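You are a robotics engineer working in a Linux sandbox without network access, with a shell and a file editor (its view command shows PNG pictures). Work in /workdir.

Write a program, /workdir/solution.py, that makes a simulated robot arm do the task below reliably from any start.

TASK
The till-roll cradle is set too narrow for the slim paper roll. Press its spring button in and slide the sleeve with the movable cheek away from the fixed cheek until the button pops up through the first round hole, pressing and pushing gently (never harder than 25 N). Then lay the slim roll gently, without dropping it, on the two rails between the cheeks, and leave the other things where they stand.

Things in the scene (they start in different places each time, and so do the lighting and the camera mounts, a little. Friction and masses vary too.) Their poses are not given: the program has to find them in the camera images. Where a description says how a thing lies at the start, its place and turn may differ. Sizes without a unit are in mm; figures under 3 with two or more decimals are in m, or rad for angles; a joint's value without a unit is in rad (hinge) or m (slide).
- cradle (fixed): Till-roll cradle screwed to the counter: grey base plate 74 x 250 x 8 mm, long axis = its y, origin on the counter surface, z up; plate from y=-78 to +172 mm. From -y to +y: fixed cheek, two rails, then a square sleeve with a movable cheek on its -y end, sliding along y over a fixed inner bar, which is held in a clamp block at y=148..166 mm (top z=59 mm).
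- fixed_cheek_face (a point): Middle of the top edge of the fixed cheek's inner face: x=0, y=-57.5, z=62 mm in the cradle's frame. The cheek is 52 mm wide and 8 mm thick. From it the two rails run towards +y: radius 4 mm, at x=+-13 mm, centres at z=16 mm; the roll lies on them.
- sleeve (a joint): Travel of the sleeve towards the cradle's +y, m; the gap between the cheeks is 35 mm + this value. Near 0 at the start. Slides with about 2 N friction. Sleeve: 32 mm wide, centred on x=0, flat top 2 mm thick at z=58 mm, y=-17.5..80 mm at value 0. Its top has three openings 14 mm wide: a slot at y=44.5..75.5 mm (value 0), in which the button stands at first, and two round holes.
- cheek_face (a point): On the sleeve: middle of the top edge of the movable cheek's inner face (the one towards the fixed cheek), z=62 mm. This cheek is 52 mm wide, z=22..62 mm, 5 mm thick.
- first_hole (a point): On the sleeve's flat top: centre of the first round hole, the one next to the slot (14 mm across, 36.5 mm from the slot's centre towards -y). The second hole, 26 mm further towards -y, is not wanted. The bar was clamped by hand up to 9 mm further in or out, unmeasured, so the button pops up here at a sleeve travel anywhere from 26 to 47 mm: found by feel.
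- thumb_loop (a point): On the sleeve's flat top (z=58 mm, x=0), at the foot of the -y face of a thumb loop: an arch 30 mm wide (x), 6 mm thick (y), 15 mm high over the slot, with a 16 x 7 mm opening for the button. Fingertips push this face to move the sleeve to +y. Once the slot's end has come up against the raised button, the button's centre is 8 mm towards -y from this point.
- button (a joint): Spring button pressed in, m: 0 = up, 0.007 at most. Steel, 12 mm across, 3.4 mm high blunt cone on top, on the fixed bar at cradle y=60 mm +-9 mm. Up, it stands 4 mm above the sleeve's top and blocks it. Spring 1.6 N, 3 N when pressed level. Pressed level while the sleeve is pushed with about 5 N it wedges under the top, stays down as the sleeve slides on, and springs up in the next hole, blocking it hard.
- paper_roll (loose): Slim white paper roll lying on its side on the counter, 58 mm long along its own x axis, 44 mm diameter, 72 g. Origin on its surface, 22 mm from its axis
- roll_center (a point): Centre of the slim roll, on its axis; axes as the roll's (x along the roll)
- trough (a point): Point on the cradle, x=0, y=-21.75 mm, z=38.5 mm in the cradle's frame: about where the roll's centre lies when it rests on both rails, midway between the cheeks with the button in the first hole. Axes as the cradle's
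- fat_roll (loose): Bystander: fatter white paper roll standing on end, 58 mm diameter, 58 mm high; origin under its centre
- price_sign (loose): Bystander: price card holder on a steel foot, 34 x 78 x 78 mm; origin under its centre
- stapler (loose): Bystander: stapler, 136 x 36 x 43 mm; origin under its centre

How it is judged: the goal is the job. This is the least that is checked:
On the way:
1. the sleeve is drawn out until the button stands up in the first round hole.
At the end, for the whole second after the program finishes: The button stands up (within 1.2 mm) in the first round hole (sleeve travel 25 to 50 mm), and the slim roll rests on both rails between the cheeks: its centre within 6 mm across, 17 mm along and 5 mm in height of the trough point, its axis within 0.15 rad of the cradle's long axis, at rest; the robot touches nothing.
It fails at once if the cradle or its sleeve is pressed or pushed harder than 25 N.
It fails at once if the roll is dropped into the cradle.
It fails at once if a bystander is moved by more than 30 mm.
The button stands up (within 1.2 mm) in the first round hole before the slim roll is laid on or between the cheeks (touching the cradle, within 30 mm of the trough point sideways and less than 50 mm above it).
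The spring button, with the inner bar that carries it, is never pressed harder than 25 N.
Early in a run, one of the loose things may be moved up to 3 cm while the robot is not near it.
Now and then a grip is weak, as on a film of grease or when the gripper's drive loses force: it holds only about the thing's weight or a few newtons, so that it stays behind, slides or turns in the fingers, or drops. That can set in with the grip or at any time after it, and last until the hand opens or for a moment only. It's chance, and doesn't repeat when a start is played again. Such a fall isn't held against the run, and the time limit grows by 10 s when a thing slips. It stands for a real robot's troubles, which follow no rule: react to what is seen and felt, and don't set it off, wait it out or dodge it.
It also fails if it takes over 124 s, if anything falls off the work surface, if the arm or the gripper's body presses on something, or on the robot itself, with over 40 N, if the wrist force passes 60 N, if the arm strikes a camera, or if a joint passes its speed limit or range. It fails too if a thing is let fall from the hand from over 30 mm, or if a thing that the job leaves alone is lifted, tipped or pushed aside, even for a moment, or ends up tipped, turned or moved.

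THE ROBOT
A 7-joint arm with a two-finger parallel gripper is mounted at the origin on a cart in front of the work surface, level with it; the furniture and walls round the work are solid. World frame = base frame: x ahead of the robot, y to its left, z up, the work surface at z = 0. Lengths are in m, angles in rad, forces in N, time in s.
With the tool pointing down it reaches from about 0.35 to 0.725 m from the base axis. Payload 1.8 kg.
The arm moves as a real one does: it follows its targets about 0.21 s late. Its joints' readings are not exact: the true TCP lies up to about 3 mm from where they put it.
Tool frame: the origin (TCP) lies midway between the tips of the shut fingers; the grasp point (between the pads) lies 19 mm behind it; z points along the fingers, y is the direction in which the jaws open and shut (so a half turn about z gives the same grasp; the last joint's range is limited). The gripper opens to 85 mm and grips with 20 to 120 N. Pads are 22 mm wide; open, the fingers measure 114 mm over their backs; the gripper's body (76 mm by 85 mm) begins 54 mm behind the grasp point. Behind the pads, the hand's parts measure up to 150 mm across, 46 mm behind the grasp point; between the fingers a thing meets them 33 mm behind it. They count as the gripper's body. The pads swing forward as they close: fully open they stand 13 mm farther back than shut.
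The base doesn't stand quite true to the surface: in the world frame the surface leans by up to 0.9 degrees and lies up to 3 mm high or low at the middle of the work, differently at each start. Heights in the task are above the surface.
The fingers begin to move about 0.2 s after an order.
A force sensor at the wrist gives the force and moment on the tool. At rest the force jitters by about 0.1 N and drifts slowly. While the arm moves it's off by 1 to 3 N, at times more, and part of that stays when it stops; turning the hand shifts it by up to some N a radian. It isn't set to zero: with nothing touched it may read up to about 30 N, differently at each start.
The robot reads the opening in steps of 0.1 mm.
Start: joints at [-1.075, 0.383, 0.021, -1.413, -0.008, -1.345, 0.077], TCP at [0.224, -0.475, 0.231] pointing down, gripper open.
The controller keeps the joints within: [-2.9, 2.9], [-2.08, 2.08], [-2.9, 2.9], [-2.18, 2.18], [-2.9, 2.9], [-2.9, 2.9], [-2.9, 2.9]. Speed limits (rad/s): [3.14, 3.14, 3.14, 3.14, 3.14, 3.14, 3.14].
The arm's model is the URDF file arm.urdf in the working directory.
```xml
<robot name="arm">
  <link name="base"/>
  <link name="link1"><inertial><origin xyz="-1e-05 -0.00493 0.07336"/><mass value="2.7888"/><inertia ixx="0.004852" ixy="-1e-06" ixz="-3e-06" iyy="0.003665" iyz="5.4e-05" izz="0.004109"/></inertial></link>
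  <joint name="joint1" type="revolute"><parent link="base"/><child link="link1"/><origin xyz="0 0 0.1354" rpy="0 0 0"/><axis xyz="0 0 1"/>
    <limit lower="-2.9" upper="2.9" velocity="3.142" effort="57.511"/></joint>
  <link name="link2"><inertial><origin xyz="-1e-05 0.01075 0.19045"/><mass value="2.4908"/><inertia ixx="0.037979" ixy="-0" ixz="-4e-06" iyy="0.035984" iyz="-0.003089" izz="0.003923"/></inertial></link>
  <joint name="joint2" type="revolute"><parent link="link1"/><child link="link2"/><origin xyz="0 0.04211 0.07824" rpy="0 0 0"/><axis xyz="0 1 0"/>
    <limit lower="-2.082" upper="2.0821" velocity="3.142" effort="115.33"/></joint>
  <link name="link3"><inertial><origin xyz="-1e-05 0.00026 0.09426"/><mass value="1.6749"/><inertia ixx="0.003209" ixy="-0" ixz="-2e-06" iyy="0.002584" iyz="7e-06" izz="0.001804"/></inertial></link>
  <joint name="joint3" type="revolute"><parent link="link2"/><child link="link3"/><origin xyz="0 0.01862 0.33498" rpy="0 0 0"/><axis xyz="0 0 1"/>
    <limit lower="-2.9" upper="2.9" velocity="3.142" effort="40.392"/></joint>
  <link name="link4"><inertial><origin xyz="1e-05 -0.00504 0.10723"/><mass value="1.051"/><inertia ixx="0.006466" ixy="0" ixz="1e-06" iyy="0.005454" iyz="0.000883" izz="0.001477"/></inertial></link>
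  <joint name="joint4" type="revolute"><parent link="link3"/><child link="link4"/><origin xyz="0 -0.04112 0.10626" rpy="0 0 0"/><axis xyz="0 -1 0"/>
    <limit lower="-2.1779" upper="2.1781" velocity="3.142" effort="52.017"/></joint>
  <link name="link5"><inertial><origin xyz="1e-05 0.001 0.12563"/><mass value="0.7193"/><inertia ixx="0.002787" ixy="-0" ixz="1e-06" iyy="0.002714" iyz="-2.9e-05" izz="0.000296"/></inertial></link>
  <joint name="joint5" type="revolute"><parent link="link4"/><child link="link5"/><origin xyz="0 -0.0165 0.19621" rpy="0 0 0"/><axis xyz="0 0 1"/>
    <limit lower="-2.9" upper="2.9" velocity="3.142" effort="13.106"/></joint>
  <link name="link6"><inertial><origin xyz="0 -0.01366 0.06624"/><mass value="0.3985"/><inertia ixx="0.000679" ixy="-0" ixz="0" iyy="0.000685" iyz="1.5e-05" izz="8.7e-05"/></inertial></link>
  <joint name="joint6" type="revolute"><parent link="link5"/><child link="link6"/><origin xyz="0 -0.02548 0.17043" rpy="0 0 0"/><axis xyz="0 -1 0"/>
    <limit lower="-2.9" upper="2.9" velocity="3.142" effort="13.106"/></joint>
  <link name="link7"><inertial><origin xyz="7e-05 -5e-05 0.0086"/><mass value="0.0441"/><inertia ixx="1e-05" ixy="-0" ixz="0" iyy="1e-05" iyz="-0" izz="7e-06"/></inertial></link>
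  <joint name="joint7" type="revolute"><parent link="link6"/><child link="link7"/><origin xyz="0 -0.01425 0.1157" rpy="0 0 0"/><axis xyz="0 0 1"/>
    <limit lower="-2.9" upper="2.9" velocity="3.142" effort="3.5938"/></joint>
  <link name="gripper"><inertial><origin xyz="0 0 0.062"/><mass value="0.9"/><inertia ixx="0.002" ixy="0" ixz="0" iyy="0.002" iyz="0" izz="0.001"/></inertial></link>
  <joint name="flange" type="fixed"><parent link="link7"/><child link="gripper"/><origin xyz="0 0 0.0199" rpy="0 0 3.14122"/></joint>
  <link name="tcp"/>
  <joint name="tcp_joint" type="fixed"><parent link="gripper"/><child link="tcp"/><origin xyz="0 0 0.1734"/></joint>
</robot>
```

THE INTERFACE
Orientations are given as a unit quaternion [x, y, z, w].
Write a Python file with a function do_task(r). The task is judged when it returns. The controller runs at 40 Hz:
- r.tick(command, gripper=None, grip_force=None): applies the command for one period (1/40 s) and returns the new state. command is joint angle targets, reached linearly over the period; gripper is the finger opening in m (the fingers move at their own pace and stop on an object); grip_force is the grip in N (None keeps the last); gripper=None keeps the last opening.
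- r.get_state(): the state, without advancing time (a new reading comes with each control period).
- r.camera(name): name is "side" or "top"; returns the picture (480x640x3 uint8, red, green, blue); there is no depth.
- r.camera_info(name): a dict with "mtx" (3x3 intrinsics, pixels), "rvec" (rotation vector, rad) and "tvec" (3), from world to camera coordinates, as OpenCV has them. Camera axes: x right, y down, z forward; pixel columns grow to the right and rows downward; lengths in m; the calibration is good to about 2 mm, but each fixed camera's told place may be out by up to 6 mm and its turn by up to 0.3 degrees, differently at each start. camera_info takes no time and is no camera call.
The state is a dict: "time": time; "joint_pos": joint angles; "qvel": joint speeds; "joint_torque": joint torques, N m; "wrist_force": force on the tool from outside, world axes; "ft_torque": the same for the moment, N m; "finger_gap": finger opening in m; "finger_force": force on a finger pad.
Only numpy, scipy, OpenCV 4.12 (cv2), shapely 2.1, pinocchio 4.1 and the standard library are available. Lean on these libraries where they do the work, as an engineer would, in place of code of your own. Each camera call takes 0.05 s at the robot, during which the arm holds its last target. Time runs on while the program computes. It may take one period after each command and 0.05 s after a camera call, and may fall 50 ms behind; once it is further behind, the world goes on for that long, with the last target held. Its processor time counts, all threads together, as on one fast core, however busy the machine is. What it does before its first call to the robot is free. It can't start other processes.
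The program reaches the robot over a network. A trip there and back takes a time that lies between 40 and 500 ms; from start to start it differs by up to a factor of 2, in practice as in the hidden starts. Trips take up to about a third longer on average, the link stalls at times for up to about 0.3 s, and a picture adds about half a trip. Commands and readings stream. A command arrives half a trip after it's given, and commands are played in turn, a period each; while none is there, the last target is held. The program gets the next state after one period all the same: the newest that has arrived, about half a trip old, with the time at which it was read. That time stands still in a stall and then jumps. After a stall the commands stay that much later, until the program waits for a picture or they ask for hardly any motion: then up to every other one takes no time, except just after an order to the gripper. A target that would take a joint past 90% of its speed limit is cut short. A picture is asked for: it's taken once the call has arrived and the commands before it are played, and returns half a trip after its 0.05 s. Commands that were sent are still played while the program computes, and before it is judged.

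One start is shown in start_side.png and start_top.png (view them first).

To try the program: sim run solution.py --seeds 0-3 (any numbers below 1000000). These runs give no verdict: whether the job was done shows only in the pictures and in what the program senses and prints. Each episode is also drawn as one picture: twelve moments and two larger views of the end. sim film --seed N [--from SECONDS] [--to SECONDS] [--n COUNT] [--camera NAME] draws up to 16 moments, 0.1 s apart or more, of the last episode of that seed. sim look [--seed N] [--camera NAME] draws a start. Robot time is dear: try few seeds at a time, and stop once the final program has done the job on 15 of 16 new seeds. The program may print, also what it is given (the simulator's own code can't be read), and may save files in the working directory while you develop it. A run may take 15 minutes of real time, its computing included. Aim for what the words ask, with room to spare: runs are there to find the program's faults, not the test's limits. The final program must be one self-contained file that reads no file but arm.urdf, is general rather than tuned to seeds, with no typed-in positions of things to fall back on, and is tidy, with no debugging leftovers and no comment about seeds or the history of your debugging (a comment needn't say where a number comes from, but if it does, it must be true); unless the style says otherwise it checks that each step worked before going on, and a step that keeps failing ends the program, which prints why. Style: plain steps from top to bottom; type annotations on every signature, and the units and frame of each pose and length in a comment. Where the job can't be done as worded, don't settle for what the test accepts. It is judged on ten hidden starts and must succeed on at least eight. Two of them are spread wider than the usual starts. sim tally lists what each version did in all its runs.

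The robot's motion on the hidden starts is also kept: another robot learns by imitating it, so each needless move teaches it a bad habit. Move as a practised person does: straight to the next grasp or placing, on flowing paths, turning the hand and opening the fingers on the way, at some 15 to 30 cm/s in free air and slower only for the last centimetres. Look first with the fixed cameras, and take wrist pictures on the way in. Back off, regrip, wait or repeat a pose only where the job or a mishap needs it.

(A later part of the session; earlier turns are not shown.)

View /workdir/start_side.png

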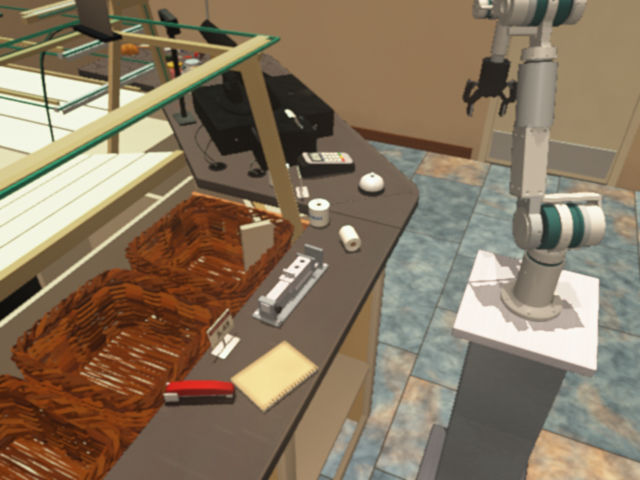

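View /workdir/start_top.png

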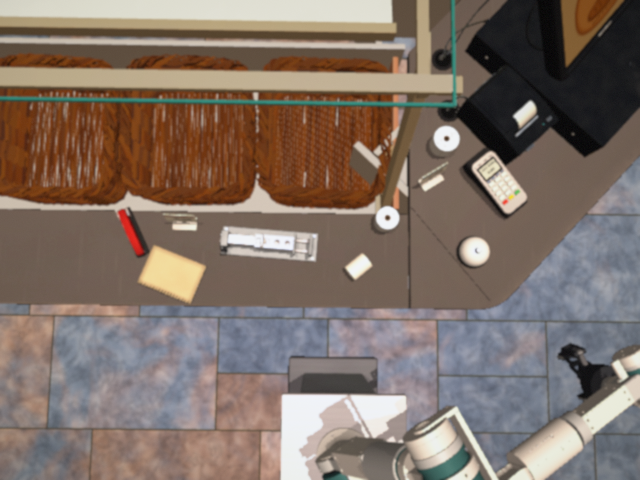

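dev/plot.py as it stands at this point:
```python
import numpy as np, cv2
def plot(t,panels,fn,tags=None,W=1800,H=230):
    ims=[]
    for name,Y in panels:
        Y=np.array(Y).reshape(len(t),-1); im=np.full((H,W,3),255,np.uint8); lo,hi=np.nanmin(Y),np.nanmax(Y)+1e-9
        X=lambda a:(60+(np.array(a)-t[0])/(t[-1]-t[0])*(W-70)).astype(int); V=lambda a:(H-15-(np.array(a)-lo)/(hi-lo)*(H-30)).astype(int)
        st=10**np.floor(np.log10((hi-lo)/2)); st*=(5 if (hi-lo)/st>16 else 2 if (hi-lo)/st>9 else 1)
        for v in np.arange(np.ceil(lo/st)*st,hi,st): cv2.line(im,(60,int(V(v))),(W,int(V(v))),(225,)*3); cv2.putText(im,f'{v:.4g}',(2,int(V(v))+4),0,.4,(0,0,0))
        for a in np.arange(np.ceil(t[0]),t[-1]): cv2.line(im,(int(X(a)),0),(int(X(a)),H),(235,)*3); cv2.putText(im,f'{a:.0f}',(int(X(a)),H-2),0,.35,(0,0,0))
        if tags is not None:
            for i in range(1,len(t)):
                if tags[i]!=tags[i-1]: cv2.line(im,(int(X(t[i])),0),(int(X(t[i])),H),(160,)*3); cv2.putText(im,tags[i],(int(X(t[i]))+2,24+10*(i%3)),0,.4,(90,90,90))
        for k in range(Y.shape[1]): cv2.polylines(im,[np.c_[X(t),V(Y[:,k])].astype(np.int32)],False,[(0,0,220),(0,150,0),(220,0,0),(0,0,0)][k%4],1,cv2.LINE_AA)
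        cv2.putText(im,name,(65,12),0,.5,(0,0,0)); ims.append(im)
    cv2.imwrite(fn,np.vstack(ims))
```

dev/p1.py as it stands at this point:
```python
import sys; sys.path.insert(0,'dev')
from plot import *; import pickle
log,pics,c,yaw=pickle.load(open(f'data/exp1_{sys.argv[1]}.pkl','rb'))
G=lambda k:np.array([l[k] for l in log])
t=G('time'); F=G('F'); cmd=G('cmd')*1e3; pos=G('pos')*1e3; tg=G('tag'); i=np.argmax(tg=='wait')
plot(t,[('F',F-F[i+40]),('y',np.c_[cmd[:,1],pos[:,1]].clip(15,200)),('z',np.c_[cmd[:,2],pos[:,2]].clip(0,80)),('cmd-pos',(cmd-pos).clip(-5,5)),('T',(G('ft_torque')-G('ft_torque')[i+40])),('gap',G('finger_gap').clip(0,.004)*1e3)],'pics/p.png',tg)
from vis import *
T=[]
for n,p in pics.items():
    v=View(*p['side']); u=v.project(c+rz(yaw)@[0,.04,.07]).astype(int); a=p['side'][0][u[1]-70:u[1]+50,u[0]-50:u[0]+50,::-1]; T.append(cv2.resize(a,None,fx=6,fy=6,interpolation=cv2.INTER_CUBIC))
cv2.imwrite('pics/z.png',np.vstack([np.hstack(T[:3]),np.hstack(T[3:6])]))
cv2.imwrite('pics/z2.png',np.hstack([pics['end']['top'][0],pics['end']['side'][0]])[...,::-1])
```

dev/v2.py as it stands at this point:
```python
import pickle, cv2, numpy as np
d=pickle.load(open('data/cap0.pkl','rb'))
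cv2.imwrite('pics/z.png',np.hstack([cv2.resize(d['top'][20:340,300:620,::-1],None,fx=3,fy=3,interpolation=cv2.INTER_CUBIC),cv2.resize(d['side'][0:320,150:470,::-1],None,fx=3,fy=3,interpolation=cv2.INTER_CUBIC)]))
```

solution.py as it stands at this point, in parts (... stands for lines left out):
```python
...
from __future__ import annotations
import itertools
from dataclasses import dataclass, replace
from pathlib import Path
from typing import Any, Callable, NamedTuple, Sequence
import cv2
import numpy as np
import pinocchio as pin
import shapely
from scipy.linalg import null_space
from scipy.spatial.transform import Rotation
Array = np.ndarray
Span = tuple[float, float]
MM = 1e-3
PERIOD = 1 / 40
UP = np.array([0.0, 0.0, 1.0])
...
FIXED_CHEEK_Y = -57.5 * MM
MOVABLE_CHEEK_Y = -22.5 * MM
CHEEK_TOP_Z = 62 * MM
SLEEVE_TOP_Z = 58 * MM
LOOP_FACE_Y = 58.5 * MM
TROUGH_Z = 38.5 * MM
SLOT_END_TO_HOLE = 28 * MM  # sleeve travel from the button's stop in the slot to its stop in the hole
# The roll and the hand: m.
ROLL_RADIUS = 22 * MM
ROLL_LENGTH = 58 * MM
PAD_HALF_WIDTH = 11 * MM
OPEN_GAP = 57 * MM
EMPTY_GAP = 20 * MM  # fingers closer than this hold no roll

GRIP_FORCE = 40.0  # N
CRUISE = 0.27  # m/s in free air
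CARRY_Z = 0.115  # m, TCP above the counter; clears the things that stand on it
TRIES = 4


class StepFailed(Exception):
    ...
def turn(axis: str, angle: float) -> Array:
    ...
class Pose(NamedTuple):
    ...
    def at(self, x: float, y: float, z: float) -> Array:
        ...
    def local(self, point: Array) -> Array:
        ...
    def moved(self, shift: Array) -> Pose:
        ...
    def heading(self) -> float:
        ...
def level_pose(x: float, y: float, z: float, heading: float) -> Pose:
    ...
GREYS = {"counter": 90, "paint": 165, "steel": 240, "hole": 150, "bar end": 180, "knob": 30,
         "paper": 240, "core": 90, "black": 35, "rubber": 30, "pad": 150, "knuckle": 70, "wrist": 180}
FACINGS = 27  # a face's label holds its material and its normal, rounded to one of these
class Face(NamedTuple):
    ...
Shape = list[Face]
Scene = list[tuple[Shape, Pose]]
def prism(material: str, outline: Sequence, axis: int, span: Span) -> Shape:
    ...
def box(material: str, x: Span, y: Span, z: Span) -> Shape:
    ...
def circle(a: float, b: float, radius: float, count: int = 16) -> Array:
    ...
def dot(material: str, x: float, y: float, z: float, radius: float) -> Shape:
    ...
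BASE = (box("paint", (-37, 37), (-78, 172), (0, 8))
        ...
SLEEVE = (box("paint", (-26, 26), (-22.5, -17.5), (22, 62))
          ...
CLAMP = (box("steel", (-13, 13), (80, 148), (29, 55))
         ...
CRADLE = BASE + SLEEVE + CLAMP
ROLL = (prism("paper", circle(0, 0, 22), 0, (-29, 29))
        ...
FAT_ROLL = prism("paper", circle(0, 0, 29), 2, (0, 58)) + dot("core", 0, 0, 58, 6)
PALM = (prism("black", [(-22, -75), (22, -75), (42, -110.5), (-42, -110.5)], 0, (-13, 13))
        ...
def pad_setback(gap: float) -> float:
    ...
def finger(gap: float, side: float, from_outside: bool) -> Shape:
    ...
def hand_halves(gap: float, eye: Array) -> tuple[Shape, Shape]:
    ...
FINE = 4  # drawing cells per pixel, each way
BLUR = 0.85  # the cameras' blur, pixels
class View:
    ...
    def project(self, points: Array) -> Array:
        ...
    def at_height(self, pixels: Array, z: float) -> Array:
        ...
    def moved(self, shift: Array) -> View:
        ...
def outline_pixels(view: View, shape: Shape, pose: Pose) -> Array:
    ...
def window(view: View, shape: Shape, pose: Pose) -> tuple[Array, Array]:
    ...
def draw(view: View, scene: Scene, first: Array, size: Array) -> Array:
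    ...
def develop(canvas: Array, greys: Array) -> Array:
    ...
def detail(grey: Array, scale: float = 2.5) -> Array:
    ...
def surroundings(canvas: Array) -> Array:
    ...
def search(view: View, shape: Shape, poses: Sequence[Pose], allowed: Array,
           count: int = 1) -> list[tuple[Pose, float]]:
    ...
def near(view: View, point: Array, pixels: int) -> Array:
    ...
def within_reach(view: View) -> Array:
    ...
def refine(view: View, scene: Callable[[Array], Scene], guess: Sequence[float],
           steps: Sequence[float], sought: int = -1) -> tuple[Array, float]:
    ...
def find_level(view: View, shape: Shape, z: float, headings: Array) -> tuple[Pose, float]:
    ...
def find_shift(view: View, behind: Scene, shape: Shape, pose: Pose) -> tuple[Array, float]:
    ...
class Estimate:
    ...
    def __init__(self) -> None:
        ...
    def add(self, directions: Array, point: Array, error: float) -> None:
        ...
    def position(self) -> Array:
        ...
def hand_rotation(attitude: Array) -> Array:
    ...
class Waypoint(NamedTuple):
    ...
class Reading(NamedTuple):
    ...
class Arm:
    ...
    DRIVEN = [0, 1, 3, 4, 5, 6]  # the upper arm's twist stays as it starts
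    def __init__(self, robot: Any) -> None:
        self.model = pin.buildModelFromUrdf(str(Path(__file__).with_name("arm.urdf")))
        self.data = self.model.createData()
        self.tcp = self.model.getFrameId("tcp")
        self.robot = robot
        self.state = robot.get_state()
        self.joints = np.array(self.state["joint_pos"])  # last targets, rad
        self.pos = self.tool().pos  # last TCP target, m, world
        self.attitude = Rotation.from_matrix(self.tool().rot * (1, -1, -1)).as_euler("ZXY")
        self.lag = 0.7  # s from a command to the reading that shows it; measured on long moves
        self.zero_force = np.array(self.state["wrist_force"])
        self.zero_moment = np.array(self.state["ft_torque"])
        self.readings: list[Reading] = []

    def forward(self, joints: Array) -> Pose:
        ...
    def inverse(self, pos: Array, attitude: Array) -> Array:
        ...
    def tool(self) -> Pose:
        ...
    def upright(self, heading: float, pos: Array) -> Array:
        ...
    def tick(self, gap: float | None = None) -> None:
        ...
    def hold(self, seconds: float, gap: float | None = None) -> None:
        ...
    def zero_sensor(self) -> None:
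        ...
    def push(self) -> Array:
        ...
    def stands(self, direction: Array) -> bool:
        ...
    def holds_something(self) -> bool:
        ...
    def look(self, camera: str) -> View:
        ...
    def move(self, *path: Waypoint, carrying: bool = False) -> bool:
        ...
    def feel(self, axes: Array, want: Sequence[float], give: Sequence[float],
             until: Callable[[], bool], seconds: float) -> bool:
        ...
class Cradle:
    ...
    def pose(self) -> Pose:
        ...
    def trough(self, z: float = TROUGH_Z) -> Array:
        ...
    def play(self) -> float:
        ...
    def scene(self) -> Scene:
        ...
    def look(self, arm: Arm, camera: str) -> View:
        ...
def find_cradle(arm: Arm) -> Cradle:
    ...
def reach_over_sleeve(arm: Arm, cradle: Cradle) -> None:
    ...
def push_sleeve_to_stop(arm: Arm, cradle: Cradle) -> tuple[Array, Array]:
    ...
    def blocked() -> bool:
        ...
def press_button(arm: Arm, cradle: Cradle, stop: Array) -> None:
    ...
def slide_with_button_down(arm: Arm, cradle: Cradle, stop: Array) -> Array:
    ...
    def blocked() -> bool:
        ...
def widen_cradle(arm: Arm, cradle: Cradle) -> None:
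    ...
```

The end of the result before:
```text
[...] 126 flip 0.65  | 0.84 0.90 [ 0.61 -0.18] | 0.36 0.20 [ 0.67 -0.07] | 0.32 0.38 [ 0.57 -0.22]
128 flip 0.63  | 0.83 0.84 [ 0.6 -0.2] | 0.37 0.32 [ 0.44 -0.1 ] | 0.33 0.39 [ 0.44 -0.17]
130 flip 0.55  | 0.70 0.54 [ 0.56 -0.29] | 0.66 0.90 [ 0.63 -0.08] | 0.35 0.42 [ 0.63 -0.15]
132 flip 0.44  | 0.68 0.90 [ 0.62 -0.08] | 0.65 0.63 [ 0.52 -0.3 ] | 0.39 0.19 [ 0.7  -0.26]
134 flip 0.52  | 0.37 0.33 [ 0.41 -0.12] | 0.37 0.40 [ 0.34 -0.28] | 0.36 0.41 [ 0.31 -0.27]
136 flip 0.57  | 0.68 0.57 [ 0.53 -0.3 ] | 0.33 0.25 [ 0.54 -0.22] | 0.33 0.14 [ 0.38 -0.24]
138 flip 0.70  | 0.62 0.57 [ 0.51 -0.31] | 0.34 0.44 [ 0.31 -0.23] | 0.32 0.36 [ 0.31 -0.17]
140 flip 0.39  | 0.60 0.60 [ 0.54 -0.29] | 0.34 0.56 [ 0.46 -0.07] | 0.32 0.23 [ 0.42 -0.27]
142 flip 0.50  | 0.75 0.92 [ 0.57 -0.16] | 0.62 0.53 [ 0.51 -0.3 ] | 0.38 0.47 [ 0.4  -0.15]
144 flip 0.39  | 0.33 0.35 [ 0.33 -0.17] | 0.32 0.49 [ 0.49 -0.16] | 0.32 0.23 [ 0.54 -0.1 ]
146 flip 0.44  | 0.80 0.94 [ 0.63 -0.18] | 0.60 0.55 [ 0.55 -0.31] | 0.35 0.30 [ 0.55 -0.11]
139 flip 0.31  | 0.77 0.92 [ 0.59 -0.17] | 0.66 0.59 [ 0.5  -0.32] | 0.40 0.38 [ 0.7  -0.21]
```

```bash
cd /workdir; python - <<'E'
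s=open('solution.py').read()
s=s.replace('''PALM = (''','''BELL = prism("steel", circle(0, 0, 38), 2, (8, 20))
PALM = (''',1)
s+='''

def find_roll(top: View, cradle: Cradle) -> Pose | None:
    """The slim roll's frame if it is seen lying on the counter."""
    z = cradle.pose().pos[2] + ROLL_RADIUS
    roll, match = find_level(top, ROLL, z, np.arange(12) * np.pi / 12)
    return roll if match > 0.78 else None


def find_obstacles(top: View, cradle: Cradle, roll: Pose) -> list[tuple[shapely.Geometry, float]]:
    """Footprints (m, world) and heights (m above the counter) of what stands round the roll."""
    pose = cradle.pose()
    obstacles = []
    for shape in (BASE[:6], BASE[6:] + SLEEVE + CLAMP):
        corners = np.vstack([face.corners for face in shape])
        obstacles.append((shapely.MultiPoint(corners @ pose.rot.T + pose.pos).convex_hull, corners[:, 2].max()))
    around = near(top, roll.pos, 55) & ~near(top, roll.pos, 14)
    for shape, radius, height in ((FAT_ROLL, 29 * MM, 58 * MM), (BELL, 39 * MM, 30 * MM)):
        for place, match in search(top, shape, [level_pose(*roll.pos[:2], pose.pos[2], 0)], around, 2):
            if match > 0.6:
                obstacles.append((shapely.Point(place.pos[:2]).buffer(radius, quad_segs=6), height))
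    return obstacles


class Grasp(NamedTuple):
    """A way to take the roll."""

    pos: Array  # TCP, m, world
    attitude: Array  # rad
    opening: float  # m, on the way in
    width: float  # m, of the roll between the pads
    held: Array  # where the roll's centre will be, m, tool frame


def grasp_at(centre: Array, attitude: Array, width: float = 2 * ROLL_RADIUS,
             along: float = 0.0, aside: float = 0.0) -> Grasp:
    """A grasp of the roll at `centre` (m, world), off its middle by `along` tool x and `aside` tool y (m)."""
    depth = (10 - 7 * abs(attitude[1])) * MM  # of the pads' tips past the roll's axis
    held = np.array([along, 0, -depth - pad_setback(width)])
    return Grasp(centre - hand_rotation(attitude) @ (held + (0, aside, 0)), attitude, width + 13 * MM, width, held)


def clearance(grasp: Grasp, obstacles: list[tuple[shapely.Geometry, float]], counter_z: float) -> float:
    """Least distance (m) from the backs of the open fingers to the obstacles; negative if they overlap."""
    height = np.linspace(0, 100, 21)
    back = np.interp(height, (0, 7, 45, 100), (7.5, 14, 32, 42)) * MM + grasp.opening / 2
    points = np.vstack([np.c_[np.full(21, x), side * back, -height * MM - pad_setback(grasp.opening)]
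                        for x in (-PAD_HALF_WIDTH, 0, PAD_HALF_WIDTH) for side in (-1, 1)])
    points = points @ hand_rotation(grasp.attitude).T + grasp.pos
    flat, gaps = shapely.points(points[:, :2]), []
    for footprint, top in obstacles:
        beside = shapely.distance(footprint.exterior, flat) * np.where(shapely.contains(footprint, flat), -1, 1)
        gaps.append(np.maximum(beside, points[:, 2] - counter_z - top).min())
    return float(min(gaps))


def plan_grasp(arm: Arm, top: View, cradle: Cradle, roll: Pose) -> Grasp:
    """The plainest grasp across the roll that clears its neighbours, or else one by its ends."""
    obstacles, counter_z = find_obstacles(top, cradle, roll), cradle.pose().pos[2]
    upright = arm.upright(roll.heading(), roll.pos)
    options = itertools.product((0, 0.15, -0.15, 0.3, -0.3), (0, 9 * MM, -9 * MM), (0, 3 * MM, -3 * MM))
    grasps = [grasp_at(roll.pos, upright + (0, lean, 0), along=along, aside=aside) for lean, along, aside
              in sorted(options, key=lambda option: np.abs(option) @ (1, 25, 60))]
    by_ends = grasp_at(roll.pos, arm.upright(roll.heading() + np.pi / 2, roll.pos), ROLL_LENGTH)
    rooms = []
    for grasp in grasps:
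        rooms.append(clearance(grasp, obstacles, counter_z))
        if rooms[-1] > 6 * MM:
            return grasp
    if max(rooms) > 1.5 * MM:
        return grasps[int(np.argmax(rooms))]
    if clearance(by_ends, obstacles, counter_z) > 1.5 * MM:
        return by_ends
    raise StepFailed("there is no room for the fingers round the roll")


def carry_height(cradle: Cradle, point: Array) -> Array:
    """The point (m, world) at carrying height over a point."""
    return np.r_[point[:2], cradle.pose().pos[2] + CARRY_Z]


def pick_up(arm: Arm, cradle: Cradle, grasp: Grasp) -> bool:
    """Go to the roll, opening and turning the hand on the way, and close on it."""
    clear = np.r_[arm.pos[:2], max(arm.pos[2], cradle.pose().pos[2] + 0.1)]
    above = grasp.pos - 0.09 * hand_rotation(grasp.attitude)[:, 2]
    arm.move(Waypoint(clear, arm.attitude, 0.15),
             Waypoint(above, grasp.attitude, gap=grasp.opening),
             Waypoint(grasp.pos + 0.25 * (above - grasp.pos), grasp.attitude, 0.18),
             Waypoint(grasp.pos, grasp.attitude, 0.08))
    arm.hold(0.1)
    for _ in range(round(3 / PERIOD)):
        arm.tick(0.0)
        if arm.state["finger_gap"] < grasp.width + 4 * MM:
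            arm.hold(0.1)
            return arm.state["finger_gap"] > grasp.width - 8 * MM
    return False


def carry(arm: Arm, cradle: Cradle, pos: Array, attitude: Array) -> bool:
    """Lift the roll and bring the TCP to `pos` (m, world); False if it slips out of the fingers."""
    up = arm.pos - hand_rotation(arm.attitude)[:, 2] * (carry_height(cradle, arm.pos) - arm.pos)[2]
    over = carry_height(cradle, pos + 0.03 * (up - pos) / np.linalg.norm(up - pos))
    return arm.move(Waypoint(up, arm.attitude, 0.18), Waypoint(over, attitude), Waypoint(pos, attitude, 0.12),
                    carrying=True)


def let_go(arm: Arm, cradle: Cradle, opening: float) -> None:
    """Open to `opening` (m) and draw the hand straight back."""
    arm.hold(0.25, opening)
    rise = (carry_height(cradle, arm.pos) - arm.pos)[2] - 0.01
    arm.move(Waypoint(arm.pos - rise * hand_rotation(arm.attitude)[:, 2], arm.attitude, 0.15))


def lower(arm: Arm, cradle: Cradle, floor_z: float) -> bool:
    """Creep down with the roll until it touches (True), is lost, or the TCP is at `floor_z` (m, world)."""
    def touches() -> bool:
        return arm.push()[2] < -3.5

    if not arm.feel(cradle.rot, (0, 0, -10), (0, 0, 0.22),
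                    lambda: touches() or arm.tool().pos[2] < floor_z or not arm.holds_something(), 25):
        raise StepFailed("the hand does not get down with the roll")
    return touches()


def free_spot(top: View, cradle: Cradle, close_to: Array) -> Array:
    """A point (m, world) on bare counter near `close_to`, with room for the open hand."""
    pose = cradle.pose()
    counter = np.median(top.grey[near(top, pose.at(0, -0.1, 0), 25)])
    bare = (np.abs(detail(top.grey)) < 0.12) & (np.abs(top.grey / counter - 1) < 0.25) & within_reach(top)
    room = cv2.distanceTransform(bare.astype(np.uint8), cv2.DIST_L2, 3) * top.eye[2] / top.mtx[0, 0]
    pixels = np.argwhere(room > 0.055)[:, ::-1]
    if not len(pixels):
        raise StepFailed("there is no free place on the counter for a new grip")
    spots = top.at_height(pixels, pose.pos[2])
    return spots[np.argmin(np.linalg.norm(spots - close_to, axis=1))]


def put_on_counter(arm: Arm, cradle: Cradle, spot: Array, grasp: Grasp, tilt: float = 0.0) -> None:
    """Set the roll, tilted in the fingers by `tilt` (rad about tool y), down at `spot` (m, world) for a new grip."""
    attitude = np.array([arm.attitude[0], 0.0, np.clip(tilt, -MAX_PITCH, MAX_PITCH)])
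    left = abs(tilt - attitude[2])
    centre = spot + (ROLL_RADIUS * np.cos(left) + ROLL_LENGTH / 2 * np.sin(left)) * UP
    pos = centre - hand_rotation(attitude) @ grasp.held
    if carry(arm, cradle, pos + 10 * MM * UP, attitude):
        arm.hold(arm.lag)
        arm.zero_sensor()
        lower(arm, cradle, pos[2] - 6 * MM)
        let_go(arm, cradle, grasp.opening)


def sight_roll_in_hand(arm: Arm, cradle: Cradle, expected: Array) -> tuple[Array, float, bool]:
    """The roll's centre (m, tool frame) and tilt (rad about tool y), and whether it was seen clearly."""
    side, tool = cradle.look(arm, "side"), arm.tool()
    behind, in_front = hand_halves(arm.state["finger_gap"], tool.local(side.eye))
    background = cradle.scene() + [(behind, tool)]

    def scene(f: Array) -> Scene:
        return background + [(ROLL, Pose(tool.at(f[0], 0, f[1]), tool.rot @ turn("y", f[2]))), (in_front, tool)]

    for sunk, tilt in ((0, 0), (8 * MM, 0), (4 * MM, 0.5), (4 * MM, -0.5), (4 * MM, 1.0), (4 * MM, -1.0)):
        (x, z, tilt), match = refine(side, scene, (expected[0], expected[2] + sunk, tilt), (MM, MM, 0.04), -2)
        print("DBG hand", (x - expected[0]) / MM, (z - expected[2]) / MM, tilt, match)
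        if match > 0.7:
            return np.array([x, 0, z]), float(tilt), True
    return expected, 0.0, False


def cheek_struck(arm: Arm, cradle: Cradle, centre: Array) -> float:
    """1 if the roll, centred at `centre` (m, world), rests on the movable cheek, -1 if on the fixed one."""
    sensor = arm.tool().at(0, 0, -SENSOR_BEHIND_TCP)
    moment = arm.state["ft_torque"] - arm.zero_moment + np.cross(centre - sensor, arm.push())
    return float(np.sign(moment @ cradle.rot[:, 0]))


def lay_in_cradle(arm: Arm, cradle: Cradle, held: Array, tilt: float, seen: bool) -> bool:
    """Lower the roll, held at `held` (m, tool frame) with `tilt` (rad), onto the rails; False if it slips out."""
    attitude = np.array([arm.attitude[0], 0.0, tilt])
    entry_z = CHEEK_TOP_Z + ROLL_RADIUS  # of the roll's centre as it comes between the cheeks
    shift = 0.0  # m along the cradle

    def tcp(centre_z: float) -> Array:
        return cradle.trough(centre_z) + shift * cradle.rot[:, 1] - hand_rotation(attitude) @ held

    if cradle.play() < 7 * MM or not seen:
        for _ in range(TRIES):
            arm.move(Waypoint(tcp(entry_z + 3.5 * MM), attitude, 0.04), carrying=True)
            if not lower(arm, cradle, tcp(entry_z - 3 * MM)[2]):
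                break
            print("The roll met a cheek; moving it over.")
            centre = arm.tool().at(*held)
            arm.move(Waypoint(arm.pos + 6 * MM * UP, attitude, 0.04))
            shift -= cheek_struck(arm, cradle, centre) * 0.8 * cradle.play()
            arm.hold(arm.lag)
        else:
            raise StepFailed("the roll does not go in between the cheeks")
    else:
        arm.move(Waypoint(tcp(entry_z + 5 * MM), attitude, 0.04), carrying=True)
    if not arm.move(Waypoint(tcp(TROUGH_Z + (7 if seen else 14) * MM), attitude, 0.06), carrying=True):
        return False
    # A weak grip lets the roll slide before any force is felt, so depth ends the descent too.
    lower(arm, cradle, tcp(TROUGH_Z - 5 * MM)[2])
    print("DBG laid", (arm.tool().pos - tcp(TROUGH_Z)) @ cradle.rot / MM, arm.push() @ cradle.rot)
    return arm.holds_something()


def sight_roll_in_cradle(arm: Arm, cradle: Cradle) -> Pose | None:
    """The roll's frame if the side camera sees it between or on the cheeks."""
    side, pose = cradle.look(arm, "side"), cradle.pose()
    base, *in_front = cradle.scene()
    middle = pose.local(cradle.trough())[1]

    def roll(f: Sequence[float]) -> Pose:
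        return Pose(pose.at(0, f[0], f[1]), pose.rot @ turn("z", np.pi / 2) @ turn("y", f[2]))

    fits = []
    for z, tilt in ((TROUGH_Z, 0), (0.055, 0.7), (0.055, -0.7), (0.046, np.pi / 2)):
        figures, match = refine(side, lambda f: [base, (ROLL, roll(f)), *in_front],
                                (middle, z, tilt), (MM, MM, 0.04), 1)
        print("DBG cradle", (figures[0] - middle) / MM, (figures[1] - TROUGH_Z) / MM, figures[2], match, brightness(side, roll(figures)))
        fits.append((match, roll(figures)))
        if match > 0.7:
            return roll(figures)
    return None


def brightness(side: View, roll: Pose) -> float:
    return 0.0


def is_seated(cradle: Cradle, roll: Pose) -> bool:
    """Whether the roll lies level on the rails."""
    return abs(roll.pos[2] - cradle.trough()[2]) < 5 * MM and abs(roll.rot[2, 0]) < 0.2


def stand_aside(arm: Arm, cradle: Cradle) -> None:
    """Take the hand, opening it, to above the clamp, where it hides the roll from neither camera."""
    pos = cradle.pose().at(0, 0.13, 0.2)
    arm.move(Waypoint(carry_height(cradle, arm.pos), arm.attitude, 0.18, OPEN_GAP),
             Waypoint(pos, arm.upright(cradle.pose().heading() + np.pi / 2, pos)))
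    arm.hold(0.3)


def load_roll(arm: Arm, cradle: Cradle) -> None:
    """Take the slim roll from the counter and lay it on the rails, starting afresh if it slips."""
    for attempt in range(2 * TRIES):
        if attempt:
            stand_aside(arm, cradle)
        top = cradle.look(arm, "top")
        roll = find_roll(top, cradle)
        if roll is None or np.linalg.norm((roll.pos - cradle.trough())[:2]) < 30 * MM:
            roll = sight_roll_in_cradle(arm, cradle) if attempt else None
            if roll is None:
                continue
            if is_seated(cradle, roll):
                return
            print("The roll lies askew in the cradle; taking it out.")
            continue

        grasp = plan_grasp(arm, top, cradle, roll)
        print("DBG grasp", grasp)
        if not pick_up(arm, cradle, grasp):
            print("The fingers did not close on the roll.")
            continue
        if grasp.width == ROLL_LENGTH:
            print("The roll is hemmed in; moving it by its ends to where it can be gripped across.")
            put_on_counter(arm, cradle, free_spot(top, cradle, roll.pos), grasp)
            continue

        over = cradle.trough(CHEEK_TOP_Z + ROLL_RADIUS + 14 * MM)
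        attitude = arm.upright(cradle.pose().heading() + np.pi / 2, over)
        if not carry(arm, cradle, over - hand_rotation(attitude) @ grasp.held, attitude):
            print("The roll slipped out of the fingers.")
            continue
        arm.hold(0.2)
        held, tilt, seen = sight_roll_in_hand(arm, cradle, grasp.held)
        arm.zero_sensor()
        if abs(tilt) < 0.1 and abs(held[0] - grasp.held[0]) < 4 * MM:  # no slip: plan and picture count alike
            held[0], tilt = (held[0] + grasp.held[0]) / 2, 0.0
        if abs(tilt) > MAX_PITCH:
            print("The roll has turned in the fingers; setting it down for a new grip.")
            put_on_counter(arm, cradle, free_spot(top, cradle, roll.pos), grasp._replace(held=held), tilt)
            continue
        if not (arm.holds_something() and lay_in_cradle(arm, cradle, held, tilt, seen)):
            print("The roll slipped out of the fingers.")
            continue
        let_go(arm, cradle, OPEN_GAP)
        arm.hold(0.1)
        roll = sight_roll_in_cradle(arm, cradle)
        if roll is not None and is_seated(cradle, roll):
            return
    raise StepFailed("the roll could not be found, or not be brought onto the rails")


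def do_task(r: Any) -> None:
    """Do the whole job with the robot `r`."""
    arm = Arm(r)
    try:
        cradle = find_cradle(arm)
        reach_over_sleeve(arm, cradle)
        widen_cradle(arm, cradle)
        load_roll(arm, cradle)
        print("The roll lies on the rails.")
    except StepFailed as reason:
        print(f"Stopped: {reason}.")
'''
s=s.replace("GRIP_FORCE = 40.0","SENSOR_BEHIND_TCP = 0.175\nMAX_PITCH = 0.35  # rad; pitched further, the hand comes too near the cradle\n\nGRIP_FORCE = 40.0").replace("no roll\n\nSENSOR","no roll\nSENSOR")
open('solution.py','w').write(s)
E
cat > dev/wrap.py <<'E'
"""Builds dev/run.py = solution + a recorder."""
import sys
s=open('solution.py').read().replace('Path(__file__).with_name("arm.urdf")','"/workdir/arm.urdf"')
s+='''
_task=do_task
def do_task(r):
    import pickle,os,sys
    log=[];pics=[];keep={}
    class P:
        def get_state(s): return r.get_state()
        def camera_info(s,n): return r.camera_info(n)
        def camera(s,n):
            im=r.camera(n); pics.append((n,im,r.camera_info(n),r.get_state(),sys._getframe(2).f_code.co_name+'/'+sys._getframe(3).f_code.co_name)); return im
        def tick(s,q,g=None,f=None):
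            fr=sys._getframe(1); arm=fr.f_locals['self']; names=[]
            while fr.f_code.co_name!='do_task':
                names.append(fr.f_code.co_name)
                if 'cradle' in fr.f_locals: keep['c']=fr.f_locals['cradle']
                fr=fr.f_back
            g,f=HOOK(arm,names,g,f,keep)
            st=r.tick(q,g,f); log.append(dict(st,cmd=arm.pos.copy(),pos=arm.forward(np.array(st['joint_pos'])).pos,push=arm.zero_force-st['wrist_force'],tag=names[1]+':'+names[2][:9],lag=arm.lag)); return st
    try: _task(P())
    finally:
        c=keep.get('c'); k=0
        while os.path.exists(f'/workdir/data/run{k}.pkl'): k+=1
        pickle.dump((log,pics,dict(rot=c.rot,pos=c.pose().pos,in_top=c.in_top,in_side=c.in_side,travel=c.travel)),open(f'/workdir/data/run{k}.pkl','wb')); print('LOG',k,'lag',log[-1]['lag'])
def HOOK(arm,names,g,f,keep): return g,f
'''
if len(sys.argv)>1: s+=open(sys.argv[1]).read()
open('dev/run.py','w').write(s)
E
cat > dev/pr.py <<'E'
import sys; sys.path.insert(0,'dev')
from plot import *; import pickle
log,pics,c=pickle.load(open(f'data/run{sys.argv[1]}.pkl','rb'))
G=lambda k:np.array([l[k] for l in log]); R=c['rot']
t=G('time'); F=G('push')@R; cmd=(G('cmd')-c['pos'])@R*1e3; pos=(G('pos')-c['pos'])@R*1e3; tg=G('tag'); F[:np.argmax([x.startswith('move:widen') for x in tg])]=0
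sp=np.linalg.norm(np.gradient(cmd,axis=0),axis=1)*40
plot(t,[('push',F),('y',np.c_[cmd[:,1],pos[:,1]].clip(-30,110)),('z',np.c_[cmd[:,2],pos[:,2]].clip(0,125)),('x',np.c_[cmd[:,0],pos[:,0]].clip(-6,6)),('speed',sp),('gap',np.c_[G('finger_gap')*1e3,G('finger_force')])],'pics/p.png',tg)
T=[]
for n,im,info,st,tag in pics:
    p=c['pos']+R@[0,-.02,.07] if n=='side' else c['pos']+[0,-.15,0]
    u=cv2.projectPoints(p[None],info['rvec'],info['tvec'],info['mtx'],None)[0].ravel().astype(int); h=50 if n=='side' else 120
    a=cv2.resize(im[max(u[1]-h,0):u[1]+h,u[0]-h:u[0]+h,::-1],(480,480),interpolation=cv2.INTER_CUBIC); cv2.putText(a,f"{st['time']:.1f} {tag}",(4,14),0,.5,(255,255,0)); T.append(a)
while len(T)%3: T.append(T[0]*0)
cv2.imwrite('pics/z.png',np.vstack([np.hstack(T[i:i+3]) for i in range(0,len(T),3)]))
E
python dev/wrap.py; sim run dev/run.py --seeds 2; python dev/pr.py 0
```

View /workdir/pics/p.png

View /workdir/pics/z.png

```text
seed 2: ran (31.47 s, 0.67 s of it while the program computed)
  peaks (forces smoothed over 0.04 s; joint_speed as a share of its limit): {'wrist_N': 17.83, 'joint_speed': 0.29}
  printed:
    The button is in the first hole; sleeve travel 42.1 mm.
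    DBG grasp Grasp(pos=array([ 0.53328147, -0.08122049,  0.00855649]), attitude=array([-1.8583555,  0.       ,  0.       ]), opening=0.056999999999999995, width=0.044, held=array([ 0.        ,  0.        , -0.01243981]))
    DBG hand -3.780315657663348 -0.5342768332082977 -0.07100870547894736 0.8794179903251026
    DBG laid [-0.54993611 -0.33109714  3.01624992] [ 1.87014998  0.31793994 -3.74430903]
    DBG cradle -1.2754012501326775 -0.5854085556892332 -0.001513579003801637 0.7897653122461269 0.0
    The roll lies on the rails.
    LOG 0 lag 0.675
seed 2 drawn, picture: /workdir/pics/film_21_2.png
1 run
```

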